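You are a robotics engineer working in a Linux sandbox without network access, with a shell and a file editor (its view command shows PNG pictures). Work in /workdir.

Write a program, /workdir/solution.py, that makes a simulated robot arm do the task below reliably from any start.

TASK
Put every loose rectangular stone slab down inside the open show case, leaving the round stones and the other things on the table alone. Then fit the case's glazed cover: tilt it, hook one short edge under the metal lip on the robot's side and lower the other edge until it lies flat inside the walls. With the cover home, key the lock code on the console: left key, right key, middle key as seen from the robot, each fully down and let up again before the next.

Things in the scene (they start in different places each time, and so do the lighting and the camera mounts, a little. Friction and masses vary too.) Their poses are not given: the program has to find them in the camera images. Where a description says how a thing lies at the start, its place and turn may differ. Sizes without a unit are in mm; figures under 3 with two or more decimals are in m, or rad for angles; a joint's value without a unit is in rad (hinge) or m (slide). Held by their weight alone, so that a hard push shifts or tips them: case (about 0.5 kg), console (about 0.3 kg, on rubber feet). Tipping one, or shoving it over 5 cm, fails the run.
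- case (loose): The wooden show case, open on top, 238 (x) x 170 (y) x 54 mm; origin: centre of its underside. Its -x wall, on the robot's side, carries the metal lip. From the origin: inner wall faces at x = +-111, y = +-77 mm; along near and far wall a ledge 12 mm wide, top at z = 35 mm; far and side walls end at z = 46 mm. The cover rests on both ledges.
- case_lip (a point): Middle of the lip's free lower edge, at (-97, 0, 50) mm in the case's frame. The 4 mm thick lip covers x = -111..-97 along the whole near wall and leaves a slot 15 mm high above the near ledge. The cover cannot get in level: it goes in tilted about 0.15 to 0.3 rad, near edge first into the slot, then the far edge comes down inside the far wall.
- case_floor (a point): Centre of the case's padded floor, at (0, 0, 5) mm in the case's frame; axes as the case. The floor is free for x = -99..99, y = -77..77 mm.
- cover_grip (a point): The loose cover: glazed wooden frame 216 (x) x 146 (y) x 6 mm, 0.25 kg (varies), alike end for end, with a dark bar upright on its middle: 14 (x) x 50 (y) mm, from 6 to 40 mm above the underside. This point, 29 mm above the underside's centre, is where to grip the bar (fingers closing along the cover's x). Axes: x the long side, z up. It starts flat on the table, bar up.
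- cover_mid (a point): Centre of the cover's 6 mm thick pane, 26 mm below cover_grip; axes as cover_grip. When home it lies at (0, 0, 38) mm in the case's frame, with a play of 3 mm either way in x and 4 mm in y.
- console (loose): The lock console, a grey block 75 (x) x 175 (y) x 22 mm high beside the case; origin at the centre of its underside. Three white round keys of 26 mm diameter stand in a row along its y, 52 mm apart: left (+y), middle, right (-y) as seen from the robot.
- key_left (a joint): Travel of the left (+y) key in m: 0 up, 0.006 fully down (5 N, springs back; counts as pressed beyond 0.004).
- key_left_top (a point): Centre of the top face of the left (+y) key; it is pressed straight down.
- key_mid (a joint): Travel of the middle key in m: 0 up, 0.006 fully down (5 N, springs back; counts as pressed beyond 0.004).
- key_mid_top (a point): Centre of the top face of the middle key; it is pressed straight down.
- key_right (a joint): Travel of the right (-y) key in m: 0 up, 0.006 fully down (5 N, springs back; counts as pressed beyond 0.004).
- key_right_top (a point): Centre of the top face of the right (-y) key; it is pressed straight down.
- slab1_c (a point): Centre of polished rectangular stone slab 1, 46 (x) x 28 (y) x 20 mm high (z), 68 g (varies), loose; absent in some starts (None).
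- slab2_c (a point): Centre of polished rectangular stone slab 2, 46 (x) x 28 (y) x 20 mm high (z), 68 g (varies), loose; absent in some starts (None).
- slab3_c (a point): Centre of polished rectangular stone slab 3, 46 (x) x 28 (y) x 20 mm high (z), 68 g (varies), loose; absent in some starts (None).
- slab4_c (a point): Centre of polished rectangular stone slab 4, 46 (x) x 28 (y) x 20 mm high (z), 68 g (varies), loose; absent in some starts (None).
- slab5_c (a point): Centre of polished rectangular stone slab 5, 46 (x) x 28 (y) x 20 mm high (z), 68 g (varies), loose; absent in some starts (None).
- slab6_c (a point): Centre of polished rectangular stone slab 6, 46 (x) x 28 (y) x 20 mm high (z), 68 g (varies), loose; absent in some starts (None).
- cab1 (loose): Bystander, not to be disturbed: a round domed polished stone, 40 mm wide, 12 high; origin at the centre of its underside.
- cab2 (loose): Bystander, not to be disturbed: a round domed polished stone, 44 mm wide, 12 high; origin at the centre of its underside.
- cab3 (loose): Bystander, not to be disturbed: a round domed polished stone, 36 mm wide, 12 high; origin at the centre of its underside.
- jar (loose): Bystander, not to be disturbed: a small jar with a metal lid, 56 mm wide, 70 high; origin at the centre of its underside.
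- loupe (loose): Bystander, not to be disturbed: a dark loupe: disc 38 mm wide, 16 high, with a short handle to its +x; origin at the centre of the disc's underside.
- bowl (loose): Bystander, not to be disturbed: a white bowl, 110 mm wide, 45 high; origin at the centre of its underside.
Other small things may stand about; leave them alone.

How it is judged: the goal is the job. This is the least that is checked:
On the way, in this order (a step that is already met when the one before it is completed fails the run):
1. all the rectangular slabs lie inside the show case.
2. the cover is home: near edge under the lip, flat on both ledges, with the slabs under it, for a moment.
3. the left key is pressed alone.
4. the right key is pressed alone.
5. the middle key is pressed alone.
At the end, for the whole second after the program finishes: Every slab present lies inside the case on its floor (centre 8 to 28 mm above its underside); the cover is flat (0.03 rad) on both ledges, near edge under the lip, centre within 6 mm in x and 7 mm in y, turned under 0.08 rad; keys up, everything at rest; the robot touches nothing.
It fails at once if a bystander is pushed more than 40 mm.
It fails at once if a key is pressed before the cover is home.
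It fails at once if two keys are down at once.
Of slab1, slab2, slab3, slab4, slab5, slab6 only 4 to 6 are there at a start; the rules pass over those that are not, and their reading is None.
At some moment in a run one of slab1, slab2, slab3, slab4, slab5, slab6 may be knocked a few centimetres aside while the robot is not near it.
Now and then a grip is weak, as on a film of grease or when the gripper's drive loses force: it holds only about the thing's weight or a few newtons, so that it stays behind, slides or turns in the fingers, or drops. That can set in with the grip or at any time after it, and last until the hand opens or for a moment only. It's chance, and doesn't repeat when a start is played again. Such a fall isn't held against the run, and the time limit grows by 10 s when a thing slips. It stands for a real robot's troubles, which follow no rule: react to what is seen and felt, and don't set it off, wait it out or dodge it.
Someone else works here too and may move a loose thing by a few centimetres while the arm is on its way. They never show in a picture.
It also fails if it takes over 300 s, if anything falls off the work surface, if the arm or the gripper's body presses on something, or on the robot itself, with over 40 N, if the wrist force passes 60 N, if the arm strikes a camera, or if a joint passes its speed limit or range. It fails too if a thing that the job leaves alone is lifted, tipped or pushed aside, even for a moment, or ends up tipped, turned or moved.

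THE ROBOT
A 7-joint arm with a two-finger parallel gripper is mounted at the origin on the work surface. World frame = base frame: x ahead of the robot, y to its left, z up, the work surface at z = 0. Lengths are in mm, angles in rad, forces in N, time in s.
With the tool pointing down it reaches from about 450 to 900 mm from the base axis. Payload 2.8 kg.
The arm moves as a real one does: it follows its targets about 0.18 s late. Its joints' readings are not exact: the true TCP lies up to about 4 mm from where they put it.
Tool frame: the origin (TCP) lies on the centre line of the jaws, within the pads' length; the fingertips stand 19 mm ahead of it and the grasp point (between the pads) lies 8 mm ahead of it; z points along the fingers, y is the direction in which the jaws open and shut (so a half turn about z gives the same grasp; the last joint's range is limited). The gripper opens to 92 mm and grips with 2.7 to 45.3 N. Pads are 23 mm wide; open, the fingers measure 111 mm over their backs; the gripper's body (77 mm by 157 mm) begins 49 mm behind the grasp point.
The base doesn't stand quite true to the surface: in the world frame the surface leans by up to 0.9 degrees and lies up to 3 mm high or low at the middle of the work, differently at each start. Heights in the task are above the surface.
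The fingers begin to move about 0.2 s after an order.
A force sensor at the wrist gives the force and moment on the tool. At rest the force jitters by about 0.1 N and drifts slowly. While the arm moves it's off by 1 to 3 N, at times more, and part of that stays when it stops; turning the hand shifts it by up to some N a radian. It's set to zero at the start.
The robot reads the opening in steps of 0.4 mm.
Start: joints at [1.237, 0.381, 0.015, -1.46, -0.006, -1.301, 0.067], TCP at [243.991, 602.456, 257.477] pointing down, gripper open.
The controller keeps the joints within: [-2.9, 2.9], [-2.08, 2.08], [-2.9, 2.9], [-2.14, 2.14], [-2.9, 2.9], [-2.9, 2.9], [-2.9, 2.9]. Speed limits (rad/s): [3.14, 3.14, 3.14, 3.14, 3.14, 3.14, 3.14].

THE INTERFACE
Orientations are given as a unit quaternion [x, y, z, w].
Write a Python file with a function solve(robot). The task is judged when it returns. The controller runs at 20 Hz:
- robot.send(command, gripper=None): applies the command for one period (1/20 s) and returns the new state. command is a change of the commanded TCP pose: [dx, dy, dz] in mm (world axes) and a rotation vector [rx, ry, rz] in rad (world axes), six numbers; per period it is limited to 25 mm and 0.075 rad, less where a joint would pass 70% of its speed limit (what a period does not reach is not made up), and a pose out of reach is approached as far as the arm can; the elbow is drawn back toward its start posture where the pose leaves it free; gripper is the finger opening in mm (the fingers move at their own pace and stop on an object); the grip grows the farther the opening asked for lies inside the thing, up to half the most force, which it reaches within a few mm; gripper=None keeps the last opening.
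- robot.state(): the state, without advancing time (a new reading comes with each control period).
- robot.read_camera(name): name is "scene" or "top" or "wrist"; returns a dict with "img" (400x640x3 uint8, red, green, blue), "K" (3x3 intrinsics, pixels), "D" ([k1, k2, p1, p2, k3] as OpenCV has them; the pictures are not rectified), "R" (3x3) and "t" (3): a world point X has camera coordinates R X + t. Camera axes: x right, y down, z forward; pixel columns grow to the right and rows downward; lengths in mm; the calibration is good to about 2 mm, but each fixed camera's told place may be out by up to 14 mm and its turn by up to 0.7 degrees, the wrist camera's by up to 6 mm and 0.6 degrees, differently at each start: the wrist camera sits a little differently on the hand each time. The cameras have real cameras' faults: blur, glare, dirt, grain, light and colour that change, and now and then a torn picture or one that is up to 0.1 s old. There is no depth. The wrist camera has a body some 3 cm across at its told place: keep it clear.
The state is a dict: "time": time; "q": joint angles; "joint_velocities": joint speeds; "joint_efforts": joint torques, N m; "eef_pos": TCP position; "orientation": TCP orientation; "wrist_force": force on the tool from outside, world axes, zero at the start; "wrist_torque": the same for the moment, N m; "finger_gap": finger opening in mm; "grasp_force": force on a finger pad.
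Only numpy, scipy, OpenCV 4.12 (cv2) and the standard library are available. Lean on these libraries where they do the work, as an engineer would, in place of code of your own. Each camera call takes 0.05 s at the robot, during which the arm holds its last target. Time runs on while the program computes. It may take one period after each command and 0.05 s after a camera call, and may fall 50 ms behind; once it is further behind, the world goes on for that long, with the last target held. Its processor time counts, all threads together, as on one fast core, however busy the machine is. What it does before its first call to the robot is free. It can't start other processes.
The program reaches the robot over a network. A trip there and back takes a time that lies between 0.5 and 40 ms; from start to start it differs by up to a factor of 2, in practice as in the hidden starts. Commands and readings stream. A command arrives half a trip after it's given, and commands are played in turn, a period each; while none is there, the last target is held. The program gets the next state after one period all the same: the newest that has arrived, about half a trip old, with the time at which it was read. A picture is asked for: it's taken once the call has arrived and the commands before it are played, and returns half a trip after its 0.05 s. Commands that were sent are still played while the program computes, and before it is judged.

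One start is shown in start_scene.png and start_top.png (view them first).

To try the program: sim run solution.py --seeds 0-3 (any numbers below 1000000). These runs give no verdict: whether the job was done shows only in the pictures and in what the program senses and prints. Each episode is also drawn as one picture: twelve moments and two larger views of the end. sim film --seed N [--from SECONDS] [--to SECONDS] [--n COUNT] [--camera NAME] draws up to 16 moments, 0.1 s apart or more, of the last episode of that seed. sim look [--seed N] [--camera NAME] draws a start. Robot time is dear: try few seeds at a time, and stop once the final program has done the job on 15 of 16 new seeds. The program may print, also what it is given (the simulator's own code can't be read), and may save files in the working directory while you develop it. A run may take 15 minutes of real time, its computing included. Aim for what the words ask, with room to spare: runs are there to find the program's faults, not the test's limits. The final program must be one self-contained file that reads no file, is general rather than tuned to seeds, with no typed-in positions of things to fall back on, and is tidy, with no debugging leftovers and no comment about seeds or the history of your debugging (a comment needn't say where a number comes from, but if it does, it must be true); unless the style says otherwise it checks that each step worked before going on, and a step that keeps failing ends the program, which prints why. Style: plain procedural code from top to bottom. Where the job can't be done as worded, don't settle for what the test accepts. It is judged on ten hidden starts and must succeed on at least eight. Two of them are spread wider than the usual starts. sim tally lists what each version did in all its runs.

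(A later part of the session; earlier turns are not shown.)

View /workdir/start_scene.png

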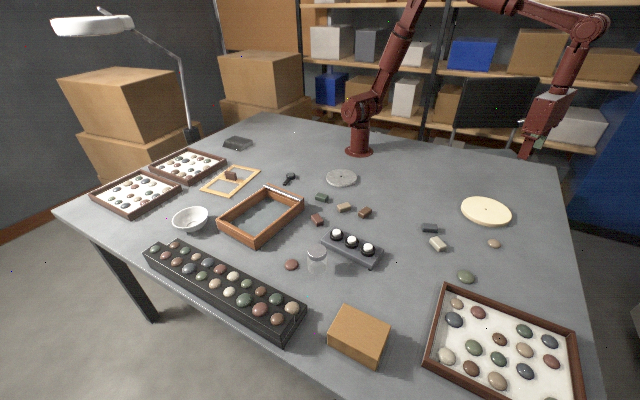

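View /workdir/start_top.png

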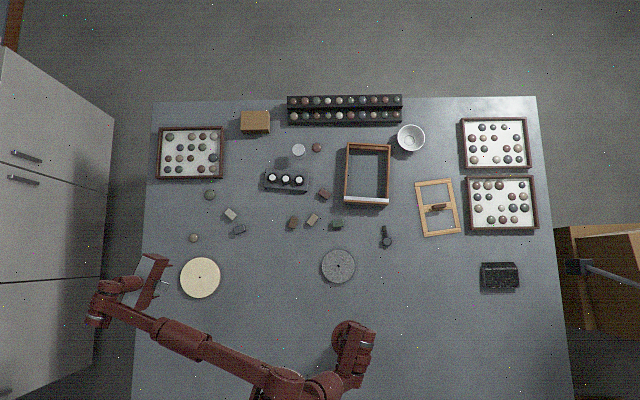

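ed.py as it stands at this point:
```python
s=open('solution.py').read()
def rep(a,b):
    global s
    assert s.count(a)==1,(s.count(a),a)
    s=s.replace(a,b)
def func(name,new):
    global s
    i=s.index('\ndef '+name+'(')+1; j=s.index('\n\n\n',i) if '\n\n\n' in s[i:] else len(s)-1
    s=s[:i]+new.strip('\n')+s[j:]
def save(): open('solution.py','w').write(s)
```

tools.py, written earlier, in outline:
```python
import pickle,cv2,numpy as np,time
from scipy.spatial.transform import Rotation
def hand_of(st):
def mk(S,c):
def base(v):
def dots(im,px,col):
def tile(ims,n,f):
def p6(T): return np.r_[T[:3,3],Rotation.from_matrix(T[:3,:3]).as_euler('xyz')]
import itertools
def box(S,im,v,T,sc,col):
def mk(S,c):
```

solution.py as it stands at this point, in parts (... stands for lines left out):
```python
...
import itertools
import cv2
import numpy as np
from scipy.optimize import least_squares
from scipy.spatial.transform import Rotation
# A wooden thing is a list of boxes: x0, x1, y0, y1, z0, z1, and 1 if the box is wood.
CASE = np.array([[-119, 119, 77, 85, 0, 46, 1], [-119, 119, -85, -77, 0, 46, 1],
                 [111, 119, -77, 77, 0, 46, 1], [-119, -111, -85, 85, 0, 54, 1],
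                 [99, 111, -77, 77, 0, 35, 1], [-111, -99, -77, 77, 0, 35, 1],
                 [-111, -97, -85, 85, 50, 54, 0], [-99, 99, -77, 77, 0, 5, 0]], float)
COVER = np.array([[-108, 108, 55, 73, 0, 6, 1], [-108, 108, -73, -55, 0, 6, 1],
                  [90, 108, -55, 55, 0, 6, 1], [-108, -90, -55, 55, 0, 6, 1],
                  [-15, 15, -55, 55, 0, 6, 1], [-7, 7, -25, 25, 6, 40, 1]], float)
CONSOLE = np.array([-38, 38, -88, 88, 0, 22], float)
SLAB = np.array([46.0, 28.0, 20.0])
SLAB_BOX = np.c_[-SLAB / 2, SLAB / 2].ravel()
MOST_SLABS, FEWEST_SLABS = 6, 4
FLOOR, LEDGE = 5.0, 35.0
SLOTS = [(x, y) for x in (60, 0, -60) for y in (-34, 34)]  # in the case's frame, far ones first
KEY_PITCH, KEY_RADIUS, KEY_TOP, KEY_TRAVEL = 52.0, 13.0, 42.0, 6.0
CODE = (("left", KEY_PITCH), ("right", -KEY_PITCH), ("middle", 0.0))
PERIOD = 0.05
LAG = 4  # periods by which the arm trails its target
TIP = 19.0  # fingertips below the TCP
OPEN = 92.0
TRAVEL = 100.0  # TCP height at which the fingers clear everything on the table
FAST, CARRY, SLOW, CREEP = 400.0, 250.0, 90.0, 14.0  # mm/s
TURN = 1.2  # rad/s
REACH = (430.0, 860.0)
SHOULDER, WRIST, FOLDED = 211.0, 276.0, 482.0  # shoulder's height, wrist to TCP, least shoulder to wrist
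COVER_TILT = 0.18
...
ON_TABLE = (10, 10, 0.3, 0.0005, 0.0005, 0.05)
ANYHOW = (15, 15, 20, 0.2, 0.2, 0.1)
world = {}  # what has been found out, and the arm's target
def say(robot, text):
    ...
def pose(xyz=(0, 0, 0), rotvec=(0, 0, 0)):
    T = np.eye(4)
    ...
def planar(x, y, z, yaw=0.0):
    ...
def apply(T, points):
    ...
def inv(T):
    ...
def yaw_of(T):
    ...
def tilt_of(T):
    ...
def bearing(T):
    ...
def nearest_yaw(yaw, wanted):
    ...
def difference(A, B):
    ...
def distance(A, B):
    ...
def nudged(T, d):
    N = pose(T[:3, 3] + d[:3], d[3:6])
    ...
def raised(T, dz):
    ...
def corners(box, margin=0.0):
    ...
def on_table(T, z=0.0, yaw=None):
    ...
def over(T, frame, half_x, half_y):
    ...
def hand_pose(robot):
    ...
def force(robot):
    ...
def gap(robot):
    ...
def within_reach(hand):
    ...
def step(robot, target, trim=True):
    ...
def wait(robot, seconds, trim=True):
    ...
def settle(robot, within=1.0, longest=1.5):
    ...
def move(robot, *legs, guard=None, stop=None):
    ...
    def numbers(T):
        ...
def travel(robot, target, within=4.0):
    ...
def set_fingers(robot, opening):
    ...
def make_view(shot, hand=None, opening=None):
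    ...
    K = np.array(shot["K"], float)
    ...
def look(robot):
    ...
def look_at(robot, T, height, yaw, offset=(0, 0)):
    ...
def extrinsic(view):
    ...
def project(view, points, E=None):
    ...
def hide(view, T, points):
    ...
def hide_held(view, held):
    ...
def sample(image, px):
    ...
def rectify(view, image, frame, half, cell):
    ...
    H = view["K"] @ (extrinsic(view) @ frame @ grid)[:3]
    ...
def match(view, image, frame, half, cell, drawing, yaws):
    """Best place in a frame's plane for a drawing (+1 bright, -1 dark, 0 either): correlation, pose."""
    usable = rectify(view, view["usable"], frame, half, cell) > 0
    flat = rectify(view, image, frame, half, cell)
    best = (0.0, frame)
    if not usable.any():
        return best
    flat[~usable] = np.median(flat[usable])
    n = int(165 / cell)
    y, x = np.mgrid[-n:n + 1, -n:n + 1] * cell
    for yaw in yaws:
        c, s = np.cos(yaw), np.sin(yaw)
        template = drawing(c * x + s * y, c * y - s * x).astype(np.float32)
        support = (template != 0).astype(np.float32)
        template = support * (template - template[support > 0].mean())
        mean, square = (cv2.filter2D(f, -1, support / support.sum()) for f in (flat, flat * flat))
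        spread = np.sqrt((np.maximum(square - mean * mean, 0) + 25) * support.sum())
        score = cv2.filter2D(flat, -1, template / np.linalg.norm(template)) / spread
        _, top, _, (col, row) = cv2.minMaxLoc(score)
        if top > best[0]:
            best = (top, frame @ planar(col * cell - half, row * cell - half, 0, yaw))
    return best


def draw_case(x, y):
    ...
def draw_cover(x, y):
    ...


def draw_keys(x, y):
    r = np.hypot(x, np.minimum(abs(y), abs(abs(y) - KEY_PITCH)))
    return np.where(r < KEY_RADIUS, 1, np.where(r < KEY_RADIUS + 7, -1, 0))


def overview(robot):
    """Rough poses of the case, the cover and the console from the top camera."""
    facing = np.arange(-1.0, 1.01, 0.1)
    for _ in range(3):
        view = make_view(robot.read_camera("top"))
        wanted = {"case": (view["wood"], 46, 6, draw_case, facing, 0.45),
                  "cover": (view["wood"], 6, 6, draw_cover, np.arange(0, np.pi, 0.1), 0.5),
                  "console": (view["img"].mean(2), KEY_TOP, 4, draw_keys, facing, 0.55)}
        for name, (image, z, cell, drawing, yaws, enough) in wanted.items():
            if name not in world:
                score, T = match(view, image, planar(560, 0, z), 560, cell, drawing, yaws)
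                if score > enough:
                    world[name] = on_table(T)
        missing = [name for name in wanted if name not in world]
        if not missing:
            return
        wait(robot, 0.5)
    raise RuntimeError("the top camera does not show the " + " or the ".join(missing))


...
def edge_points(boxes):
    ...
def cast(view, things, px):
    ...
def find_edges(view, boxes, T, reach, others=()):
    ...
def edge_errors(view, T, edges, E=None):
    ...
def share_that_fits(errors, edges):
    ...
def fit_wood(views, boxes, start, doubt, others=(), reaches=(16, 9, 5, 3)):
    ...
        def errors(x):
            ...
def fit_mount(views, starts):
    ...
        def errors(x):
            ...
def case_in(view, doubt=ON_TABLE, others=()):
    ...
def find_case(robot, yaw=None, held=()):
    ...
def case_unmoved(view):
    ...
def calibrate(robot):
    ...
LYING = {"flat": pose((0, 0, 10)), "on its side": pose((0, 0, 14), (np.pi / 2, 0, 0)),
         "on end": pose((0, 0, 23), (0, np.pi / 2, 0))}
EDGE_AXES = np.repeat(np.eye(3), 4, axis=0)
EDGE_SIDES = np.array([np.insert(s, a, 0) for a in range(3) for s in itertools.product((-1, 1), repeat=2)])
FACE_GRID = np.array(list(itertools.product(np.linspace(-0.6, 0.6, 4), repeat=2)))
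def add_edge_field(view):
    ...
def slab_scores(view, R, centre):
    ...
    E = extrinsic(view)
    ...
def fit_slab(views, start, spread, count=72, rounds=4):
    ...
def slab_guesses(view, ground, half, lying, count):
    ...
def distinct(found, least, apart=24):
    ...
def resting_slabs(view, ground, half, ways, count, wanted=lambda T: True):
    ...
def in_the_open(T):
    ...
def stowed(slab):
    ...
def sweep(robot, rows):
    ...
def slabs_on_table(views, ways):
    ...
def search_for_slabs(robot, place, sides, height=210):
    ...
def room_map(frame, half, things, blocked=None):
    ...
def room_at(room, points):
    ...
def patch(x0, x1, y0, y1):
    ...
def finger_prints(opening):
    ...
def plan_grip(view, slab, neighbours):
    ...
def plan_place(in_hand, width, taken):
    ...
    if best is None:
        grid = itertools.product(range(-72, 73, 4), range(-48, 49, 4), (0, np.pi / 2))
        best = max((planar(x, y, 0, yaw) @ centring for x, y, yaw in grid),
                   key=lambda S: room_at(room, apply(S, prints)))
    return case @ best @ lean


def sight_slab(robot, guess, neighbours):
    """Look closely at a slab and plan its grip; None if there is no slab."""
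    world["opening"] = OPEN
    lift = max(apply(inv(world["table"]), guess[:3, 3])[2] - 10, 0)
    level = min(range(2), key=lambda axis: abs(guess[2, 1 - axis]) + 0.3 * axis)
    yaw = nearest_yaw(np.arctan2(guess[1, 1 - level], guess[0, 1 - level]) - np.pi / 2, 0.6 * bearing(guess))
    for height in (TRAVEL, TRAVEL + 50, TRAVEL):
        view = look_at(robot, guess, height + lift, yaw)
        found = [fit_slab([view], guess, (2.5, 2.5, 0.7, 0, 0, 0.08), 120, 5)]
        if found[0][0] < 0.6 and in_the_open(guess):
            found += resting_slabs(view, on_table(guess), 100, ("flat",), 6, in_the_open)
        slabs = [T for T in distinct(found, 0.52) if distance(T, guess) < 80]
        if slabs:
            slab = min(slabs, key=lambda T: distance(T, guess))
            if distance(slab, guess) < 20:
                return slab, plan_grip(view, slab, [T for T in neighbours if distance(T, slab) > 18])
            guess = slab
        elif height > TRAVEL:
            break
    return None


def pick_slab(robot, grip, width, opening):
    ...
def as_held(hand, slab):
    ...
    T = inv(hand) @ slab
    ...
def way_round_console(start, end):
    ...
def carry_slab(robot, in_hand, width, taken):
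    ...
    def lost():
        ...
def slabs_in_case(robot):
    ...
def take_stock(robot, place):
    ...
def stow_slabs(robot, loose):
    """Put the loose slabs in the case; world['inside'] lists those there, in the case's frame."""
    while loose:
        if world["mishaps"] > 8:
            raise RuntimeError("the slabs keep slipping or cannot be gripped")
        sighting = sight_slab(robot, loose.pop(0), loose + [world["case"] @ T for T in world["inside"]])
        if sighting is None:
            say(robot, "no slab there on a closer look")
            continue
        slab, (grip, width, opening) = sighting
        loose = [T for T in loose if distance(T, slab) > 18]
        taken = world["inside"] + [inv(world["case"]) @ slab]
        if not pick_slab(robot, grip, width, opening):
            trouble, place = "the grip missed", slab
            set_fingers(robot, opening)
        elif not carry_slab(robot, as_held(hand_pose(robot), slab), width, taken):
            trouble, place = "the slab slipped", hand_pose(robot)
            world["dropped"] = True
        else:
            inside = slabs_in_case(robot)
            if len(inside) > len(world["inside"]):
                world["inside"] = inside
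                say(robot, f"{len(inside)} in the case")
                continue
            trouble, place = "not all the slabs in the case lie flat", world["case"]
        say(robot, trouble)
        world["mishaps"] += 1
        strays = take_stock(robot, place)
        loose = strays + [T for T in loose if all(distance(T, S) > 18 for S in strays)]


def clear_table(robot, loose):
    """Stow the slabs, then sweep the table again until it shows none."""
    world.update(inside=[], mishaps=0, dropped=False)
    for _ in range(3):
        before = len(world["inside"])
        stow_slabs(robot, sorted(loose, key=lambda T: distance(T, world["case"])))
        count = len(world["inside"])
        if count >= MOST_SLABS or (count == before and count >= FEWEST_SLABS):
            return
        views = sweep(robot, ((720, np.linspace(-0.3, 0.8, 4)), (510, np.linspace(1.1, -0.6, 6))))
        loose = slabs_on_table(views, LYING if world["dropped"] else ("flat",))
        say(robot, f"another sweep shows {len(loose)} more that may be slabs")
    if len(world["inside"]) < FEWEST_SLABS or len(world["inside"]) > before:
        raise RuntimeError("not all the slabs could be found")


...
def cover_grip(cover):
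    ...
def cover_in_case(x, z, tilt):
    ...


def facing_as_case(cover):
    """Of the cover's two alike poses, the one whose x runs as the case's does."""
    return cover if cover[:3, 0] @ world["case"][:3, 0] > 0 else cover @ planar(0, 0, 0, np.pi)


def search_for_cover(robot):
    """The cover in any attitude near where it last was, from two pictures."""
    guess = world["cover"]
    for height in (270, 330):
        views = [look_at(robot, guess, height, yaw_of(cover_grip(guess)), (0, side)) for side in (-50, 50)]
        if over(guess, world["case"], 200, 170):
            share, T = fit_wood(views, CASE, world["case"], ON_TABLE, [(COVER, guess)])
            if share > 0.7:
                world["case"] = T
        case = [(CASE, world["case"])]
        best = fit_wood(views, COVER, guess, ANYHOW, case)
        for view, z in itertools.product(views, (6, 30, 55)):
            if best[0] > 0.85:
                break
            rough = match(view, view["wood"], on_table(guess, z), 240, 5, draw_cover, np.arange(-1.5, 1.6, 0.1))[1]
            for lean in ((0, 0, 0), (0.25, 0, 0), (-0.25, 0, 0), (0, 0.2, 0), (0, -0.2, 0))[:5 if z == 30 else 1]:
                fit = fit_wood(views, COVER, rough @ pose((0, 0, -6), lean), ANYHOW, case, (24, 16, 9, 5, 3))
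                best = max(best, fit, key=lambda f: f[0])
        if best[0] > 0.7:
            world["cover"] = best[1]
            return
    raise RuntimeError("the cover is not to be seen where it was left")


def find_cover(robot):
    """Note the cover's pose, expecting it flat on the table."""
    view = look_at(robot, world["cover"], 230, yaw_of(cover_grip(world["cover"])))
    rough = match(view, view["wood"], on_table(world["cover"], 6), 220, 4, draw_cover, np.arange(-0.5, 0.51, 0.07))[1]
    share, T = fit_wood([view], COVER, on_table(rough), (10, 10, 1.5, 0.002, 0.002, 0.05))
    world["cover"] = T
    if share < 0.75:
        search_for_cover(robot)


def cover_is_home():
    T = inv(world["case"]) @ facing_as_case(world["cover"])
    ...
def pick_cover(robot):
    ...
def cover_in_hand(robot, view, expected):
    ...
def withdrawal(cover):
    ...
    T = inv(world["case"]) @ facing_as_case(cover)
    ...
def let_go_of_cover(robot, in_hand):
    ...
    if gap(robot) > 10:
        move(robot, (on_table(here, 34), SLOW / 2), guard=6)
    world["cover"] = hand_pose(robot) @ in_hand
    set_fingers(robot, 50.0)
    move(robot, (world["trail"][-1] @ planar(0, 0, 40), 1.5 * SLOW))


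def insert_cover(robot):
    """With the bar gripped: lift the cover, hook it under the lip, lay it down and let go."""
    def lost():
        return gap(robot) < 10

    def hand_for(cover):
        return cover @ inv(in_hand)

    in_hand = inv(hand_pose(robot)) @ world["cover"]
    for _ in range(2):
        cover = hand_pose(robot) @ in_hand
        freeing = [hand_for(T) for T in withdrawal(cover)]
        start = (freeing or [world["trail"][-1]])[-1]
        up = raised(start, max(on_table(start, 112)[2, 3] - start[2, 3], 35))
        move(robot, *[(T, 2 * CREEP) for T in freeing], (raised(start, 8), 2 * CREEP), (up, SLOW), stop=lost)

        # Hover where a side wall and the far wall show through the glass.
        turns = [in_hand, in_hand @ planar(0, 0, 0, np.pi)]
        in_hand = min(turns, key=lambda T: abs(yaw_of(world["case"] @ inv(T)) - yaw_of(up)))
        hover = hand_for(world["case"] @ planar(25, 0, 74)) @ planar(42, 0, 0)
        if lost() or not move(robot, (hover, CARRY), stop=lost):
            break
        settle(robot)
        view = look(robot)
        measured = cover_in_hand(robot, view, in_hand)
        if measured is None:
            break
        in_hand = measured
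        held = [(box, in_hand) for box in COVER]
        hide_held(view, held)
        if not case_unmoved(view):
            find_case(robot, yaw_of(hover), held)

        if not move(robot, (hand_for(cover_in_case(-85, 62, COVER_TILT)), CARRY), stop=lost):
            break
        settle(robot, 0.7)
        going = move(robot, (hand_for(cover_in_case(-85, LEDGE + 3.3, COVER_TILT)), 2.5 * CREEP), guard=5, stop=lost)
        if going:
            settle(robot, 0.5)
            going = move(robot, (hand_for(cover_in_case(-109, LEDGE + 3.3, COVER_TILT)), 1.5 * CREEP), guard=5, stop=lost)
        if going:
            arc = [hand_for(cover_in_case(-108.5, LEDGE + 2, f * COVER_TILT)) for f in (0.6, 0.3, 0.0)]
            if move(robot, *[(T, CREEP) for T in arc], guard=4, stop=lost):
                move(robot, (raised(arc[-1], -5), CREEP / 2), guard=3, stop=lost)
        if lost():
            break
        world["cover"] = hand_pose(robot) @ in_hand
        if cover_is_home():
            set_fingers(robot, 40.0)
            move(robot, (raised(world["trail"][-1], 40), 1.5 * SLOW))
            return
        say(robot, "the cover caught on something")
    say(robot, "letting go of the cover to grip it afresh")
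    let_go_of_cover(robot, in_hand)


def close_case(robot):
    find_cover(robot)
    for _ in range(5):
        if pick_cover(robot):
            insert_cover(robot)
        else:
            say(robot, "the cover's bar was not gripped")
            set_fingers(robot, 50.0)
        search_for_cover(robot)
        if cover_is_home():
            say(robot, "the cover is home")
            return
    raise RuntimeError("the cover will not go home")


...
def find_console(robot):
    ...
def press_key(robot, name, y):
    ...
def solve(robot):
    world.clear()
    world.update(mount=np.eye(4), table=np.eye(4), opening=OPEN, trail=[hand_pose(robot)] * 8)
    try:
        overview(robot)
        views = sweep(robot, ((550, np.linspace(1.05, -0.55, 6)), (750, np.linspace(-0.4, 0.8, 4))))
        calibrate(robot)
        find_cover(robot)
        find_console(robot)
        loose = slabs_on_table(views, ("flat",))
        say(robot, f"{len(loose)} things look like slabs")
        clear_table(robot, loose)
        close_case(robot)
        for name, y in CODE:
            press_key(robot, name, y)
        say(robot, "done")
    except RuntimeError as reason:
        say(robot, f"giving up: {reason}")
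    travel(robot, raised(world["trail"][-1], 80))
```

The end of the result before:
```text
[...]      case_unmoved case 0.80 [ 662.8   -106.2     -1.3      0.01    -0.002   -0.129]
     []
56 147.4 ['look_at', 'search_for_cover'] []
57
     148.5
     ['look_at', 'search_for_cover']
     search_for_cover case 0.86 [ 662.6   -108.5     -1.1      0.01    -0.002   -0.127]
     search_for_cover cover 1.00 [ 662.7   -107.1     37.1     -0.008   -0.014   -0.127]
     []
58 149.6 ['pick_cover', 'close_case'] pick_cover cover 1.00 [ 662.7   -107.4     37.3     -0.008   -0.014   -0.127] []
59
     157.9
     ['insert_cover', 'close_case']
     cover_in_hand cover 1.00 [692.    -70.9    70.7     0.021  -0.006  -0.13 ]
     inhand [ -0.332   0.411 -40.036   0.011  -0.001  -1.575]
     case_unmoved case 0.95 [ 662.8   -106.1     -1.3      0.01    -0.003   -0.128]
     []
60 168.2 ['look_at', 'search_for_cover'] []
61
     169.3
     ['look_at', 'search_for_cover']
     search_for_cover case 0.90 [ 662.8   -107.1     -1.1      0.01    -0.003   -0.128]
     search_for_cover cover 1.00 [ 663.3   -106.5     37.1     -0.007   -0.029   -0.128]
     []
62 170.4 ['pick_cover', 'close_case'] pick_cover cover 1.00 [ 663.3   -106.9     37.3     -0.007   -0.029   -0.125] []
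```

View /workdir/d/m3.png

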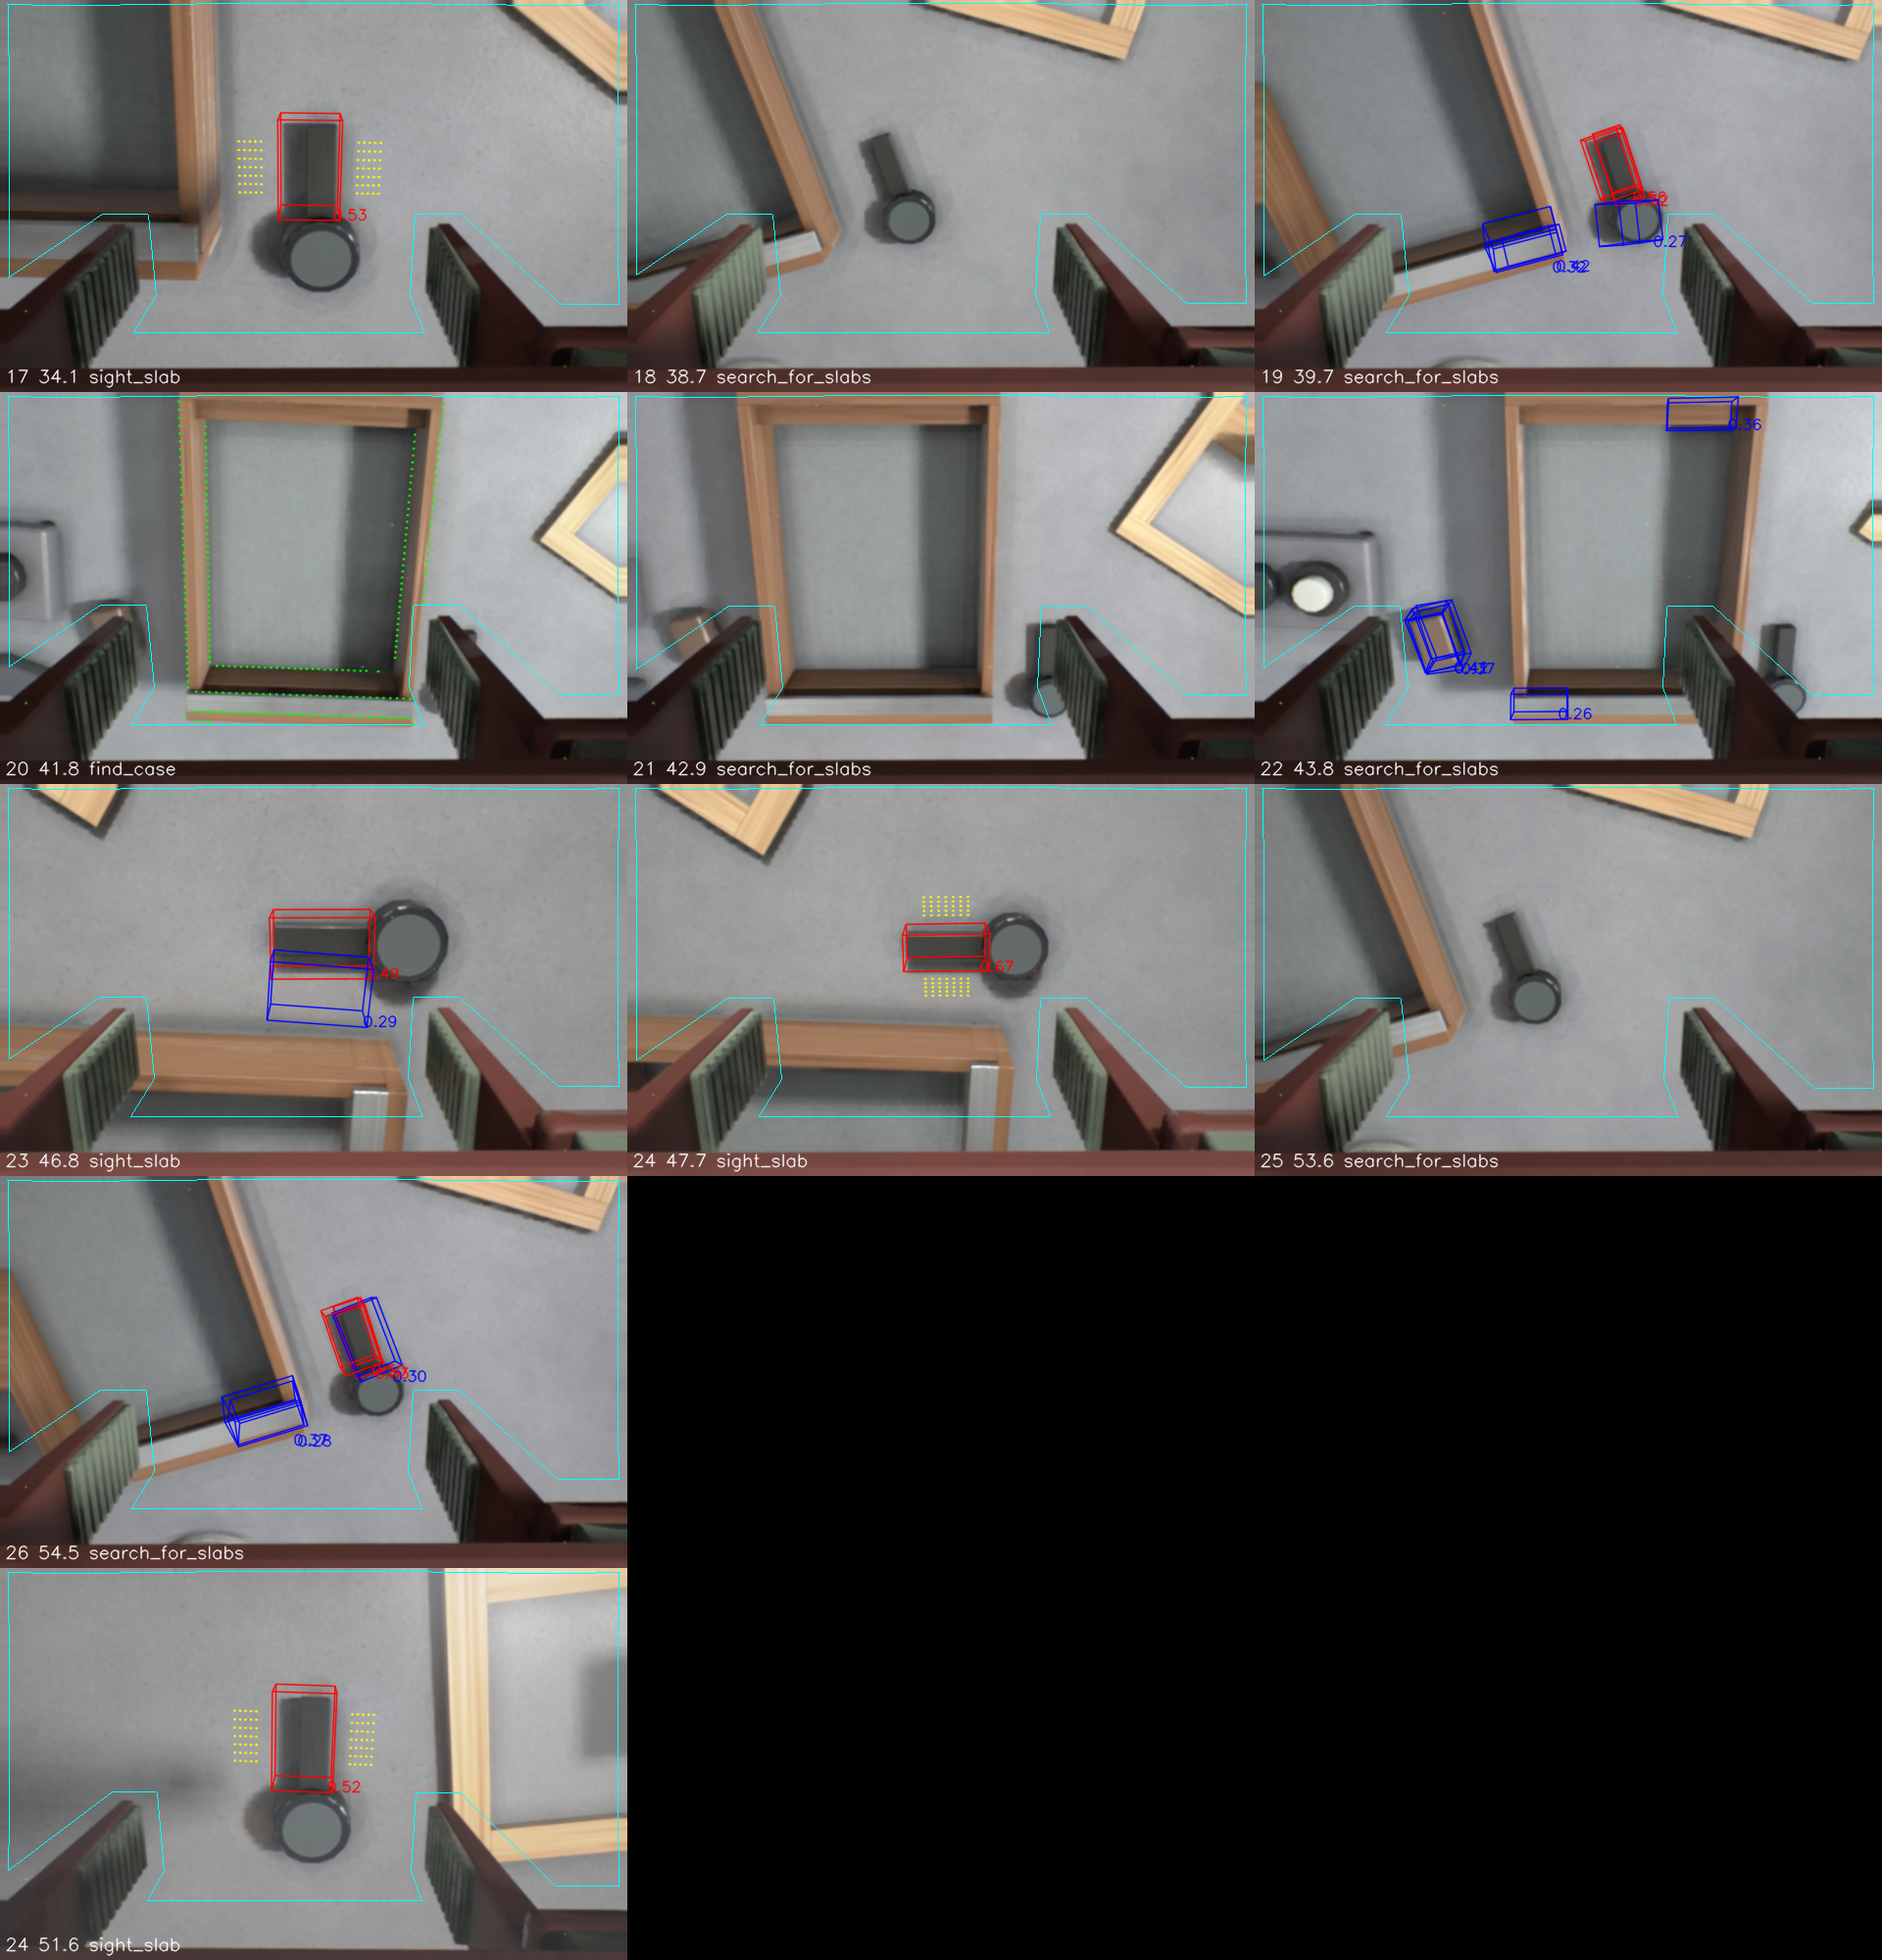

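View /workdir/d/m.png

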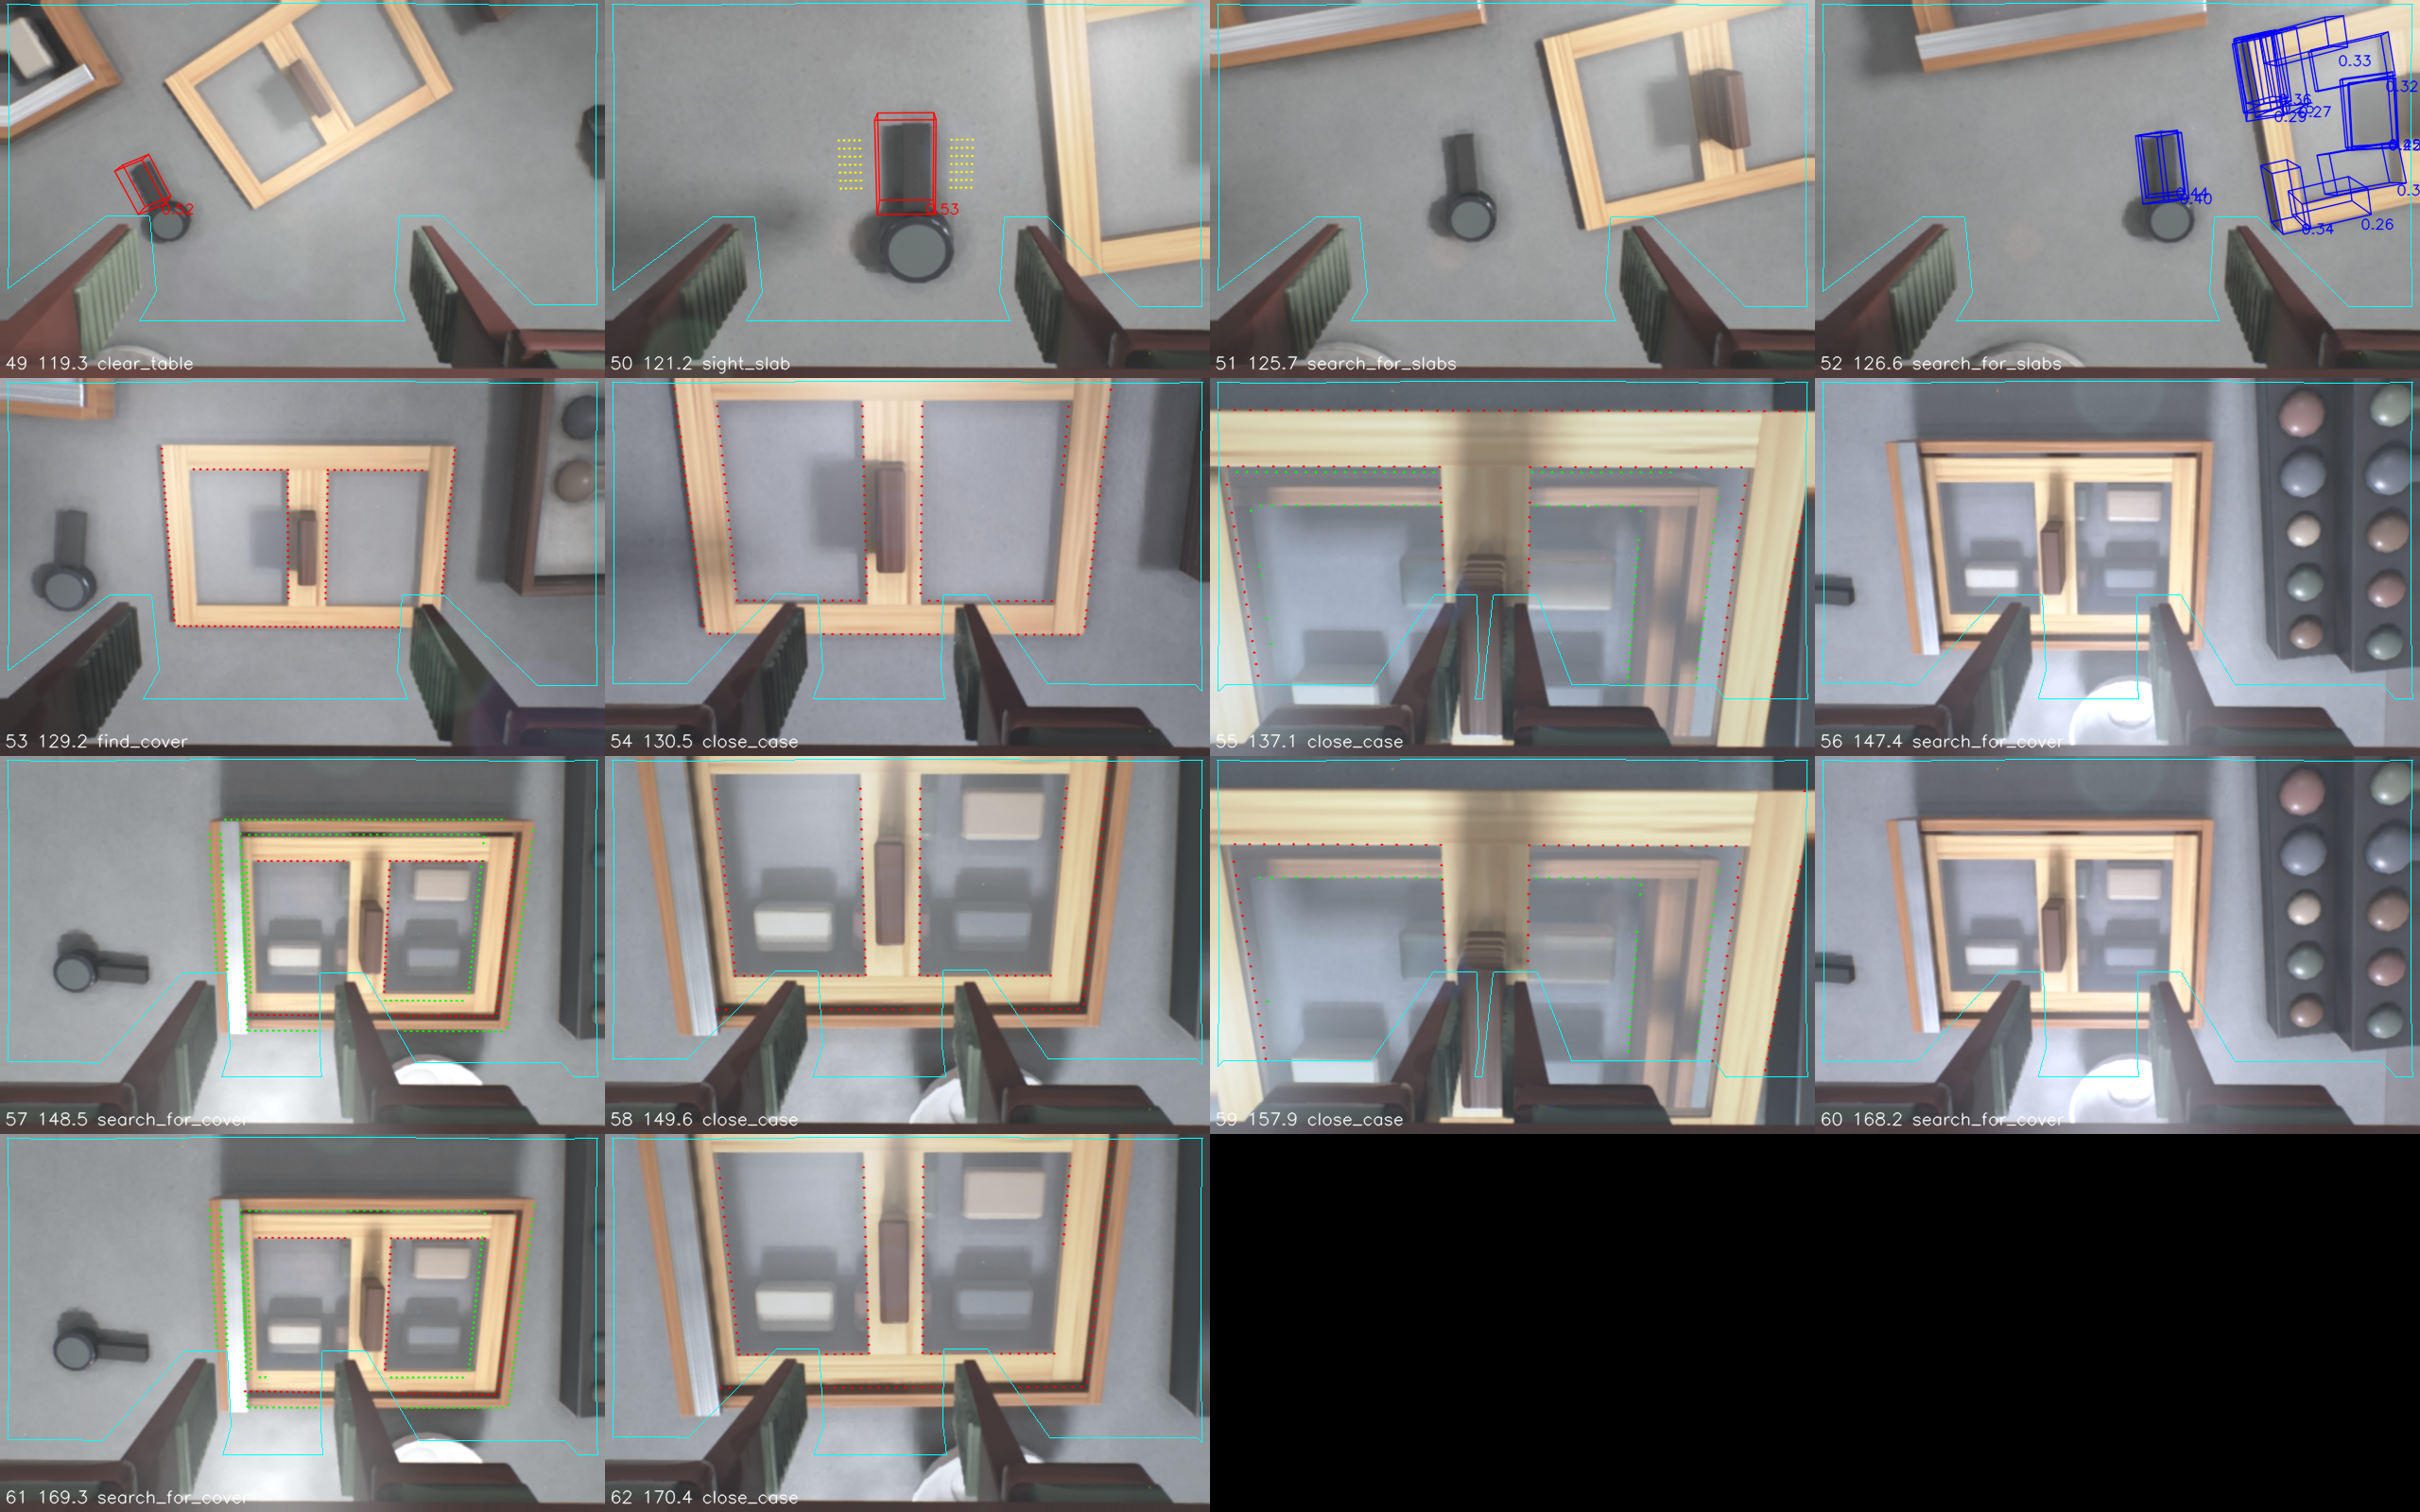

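```bash
cd /workdir; python3 - <<'E'
from ed import *
rep("[-15, 15, -55, 55, 0, 6, 1], [-7, 7, -25, 25, 6, 40, 1]], float)","[-15, 15, -55, 55, 0, 6, 1], [-7, 7, -25, 25, 6, 40, 1],\n                  [-90, 90, -55, 55, 0, 5.9, 0]], float)")
rep("held = [(box, in_hand) for box in COVER]","held = [(box, in_hand) for box in COVER if box[6]]")
rep('''def overview(robot):''','''def draw_loupe(x, y):
    d = np.minimum(np.hypot(x + 38, y) - 19, np.maximum(abs(x) - 21, abs(y) - 8))
    return np.where(d < 0, -1, np.where(d < 12, 1, 0))


def overview(robot):''')
rep("    n = int(165 / cell)\n","    n = int(min(half, 165) / cell)\n")
save()
E
cat > t8.py <<'E'
import solution as S,sys
from solution import *
from tools import *
ims=[];res=[]
for n in range(4):
    rec,log,calls=load(n)
    for i,c in enumerate(rec):
        if c['name']!='wrist': continue
        if c['who'][1] in('sight_slab','solve','clear_table') :
            v=mk(S,c)
            if c['who'][1]=='sight_slab': F=[k[4] for k in calls if k[2]==i and k[0]=='fit_slab']
            else:
                W=[r for r in rec if 'world' in r][20]['world']; S.world.update(W)
                F=resting_slabs(v,on_table(v["hand"] @ planar(-20, 0, 0)), 280, ['flat'], 16, in_the_open)
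            for T in distinct(F,.33):
                add_edge_field(v); t=time.process_time()
                s,L=match(v,40*v['tones'][...,0]*2,on_table(T,10),90,2.5,draw_loupe,np.arange(24)*np.pi/12)
                sc=max(a for a,b in F if b is T)
                p=project(v,T[:3,3]); a=cv2.resize(cv2.getRectSubPix(base(v),(170,170),tuple(p)),(140,140))
                cv2.putText(a,'%.2f L%.2f d%d'%(sc,s,distance(L,T)),(2,12),0,.45,(0,0,255),1,cv2.LINE_AA); res.append((s if distance(L,T)<45 else 0,a))
res.sort(key=lambda r:-r[0]); tile([a for _,a in res],14,'d/m.png'); print(time.process_time()-t)
E
cat > t9.py <<'E'
import solution as S,sys
from solution import *
from tools import *
for n in sys.argv[1:]:
    rec,log,calls=load(n)
    for i,c in enumerate(rec):
        w=c['who']
        if c['name']!='wrist': continue
        K=[k[4][1][1] for k in calls if k[2]==i and k[0]=='fit_wood' and k[4][0]]
        if not K: continue
        v=mk(S,c); case=[(CASE,world['case'])]
        if w[0]=='insert_cover':
            s,T=fit_wood([v],COVER,K[0],(3,3,6,.08,.08,.03),case); print(n,i,'inhand %.2f'%s,p6(inv(v['hand'])@T))
        else:
            V=[v,mk(S,rec[i-1])] if w[1]=='search_for_cover' else [v]
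            s,T=fit_wood(V,COVER,K[0],ANYHOW,case); print(n,i,w[1],'%.2f'%s,p6(inv(world['case'])@T))
E
python3 t8.py; python3 t9.py 0 1 2
```

View /workdir/d/m.png

```text
0.37242726000000204
0 15 find_cover 0.84 [ -38.556 -295.896   -3.52    -0.043   -0.015    0.376]
0 38 find_cover 0.83 [ -38.719 -295.91    -3.609   -0.043   -0.015    0.375]
0 39 close_case 0.89 [ -39.002 -295.664   -1.029    0.01    -0.009    0.376]
0 40 inhand 0.84 [  0.023  -0.17  -40.475  -0.002  -0.009   1.573]
0 42 search_for_cover 0.98 [ 0.746 -0.125 30.711  0.035  0.004  0.002]
0 43 close_case 0.96 [-0.266 -0.697 30.911  0.023  0.005  0.005]
0 44 inhand 0.48 [ -1.631  -0.882 -43.691   0.04   -0.02   -1.56 ]
0 45 inhand 0.46 [ -2.189  -0.776 -43.604   0.024  -0.015  -1.56 ]
0 47 search_for_cover 0.98 [-1.479 -1.155 31.433  0.036  0.003  0.001]
0 48 close_case 0.95 [-0.915 -1.245 31.001  0.019  0.003  0.003]
0 49 inhand 0.59 [ -1.57   -0.888 -42.671   0.029   0.005  -1.565]
0 51 search_for_cover 0.97 [-2.307 -2.718 31.316  0.044  0.006  0.012]
0 52 close_case 0.96 [-1.763 -2.75  31.23   0.018  0.006  0.011]
0 53 inhand 0.56 [ -2.213  -0.43  -44.54    0.03   -0.015  -1.57 ]
0 54 inhand 0.54 [ -2.45   -0.974 -43.387   0.044   0.003  -1.562]
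0 56 search_for_cover 0.97 [-2.72  -1.802 31.198  0.04   0.008 -0.004]
0 57 close_case 0.95 [-2.082 -1.851 31.49   0.024  0.006 -0.003]
1 15 find_cover 1.00 [-267.459 -266.404    0.496   -0.004   -0.001    0.034]
1 48 find_cover 1.00 [-267.766 -265.961   -0.023   -0.004    0.       0.034]
1 49 close_case 1.00 [-267.519 -265.709    0.067   -0.009   -0.003    0.034]
1 50 inhand 1.00 [  0.275  -0.619 -36.467  -0.007  -0.004   1.573]
1 52 search_for_cover 1.00 [-0.104  0.371 33.492 -0.014 -0.008  0.003]
2 19 find_cover 1.00 [-197.651 -235.756   -0.989   -0.004    0.007    1.659]
2 53 find_cover 1.00 [-197.66  -235.645   -0.848   -0.004    0.007    1.658]
2 54 close_case 0.99 [-197.558 -235.479   -0.157   -0.       0.004    1.658]
2 55 inhand 0.96 [  0.349   0.385 -37.16   -0.005  -0.002  -1.573]
2 57 search_for_cover 1.00 [-0.012 -0.519 35.1    0.013 -0.001 -0.   ]
2 58 close_case 1.00 [-0.081  1.843 34.85   0.003  0.001 -0.002]
2 59 inhand 0.93 [ -0.391   0.466 -40.213   0.009   0.005  -1.575]
2 61 search_for_cover 1.00 [ 0.576 -0.054 35.102  0.01   0.001 -0.003]
2 62 close_case 1.00 [ 0.343  1.009 34.864  0.003 -0.002 -0.002]
2 63 inhand 0.94 [ -0.261   0.75  -40.19    0.003   0.013  -1.576]
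2 65 search_for_cover 1.00 [ 0.673  0.03  35.122  0.011  0.001 -0.003]
2 66 close_case 1.00 [ 0.516  1.029 34.928  0.001 -0.001 -0.002]
2 67 inhand 0.95 [  0.108   0.714 -39.448   0.019   0.011  -1.575]
2 69 search_for_cover 1.00 [ 0.657  0.005 35.155  0.011  0.002 -0.003]
2 70 close_case 1.00 [ 0.414  0.997 34.826  0.003 -0.001 -0.002]
```

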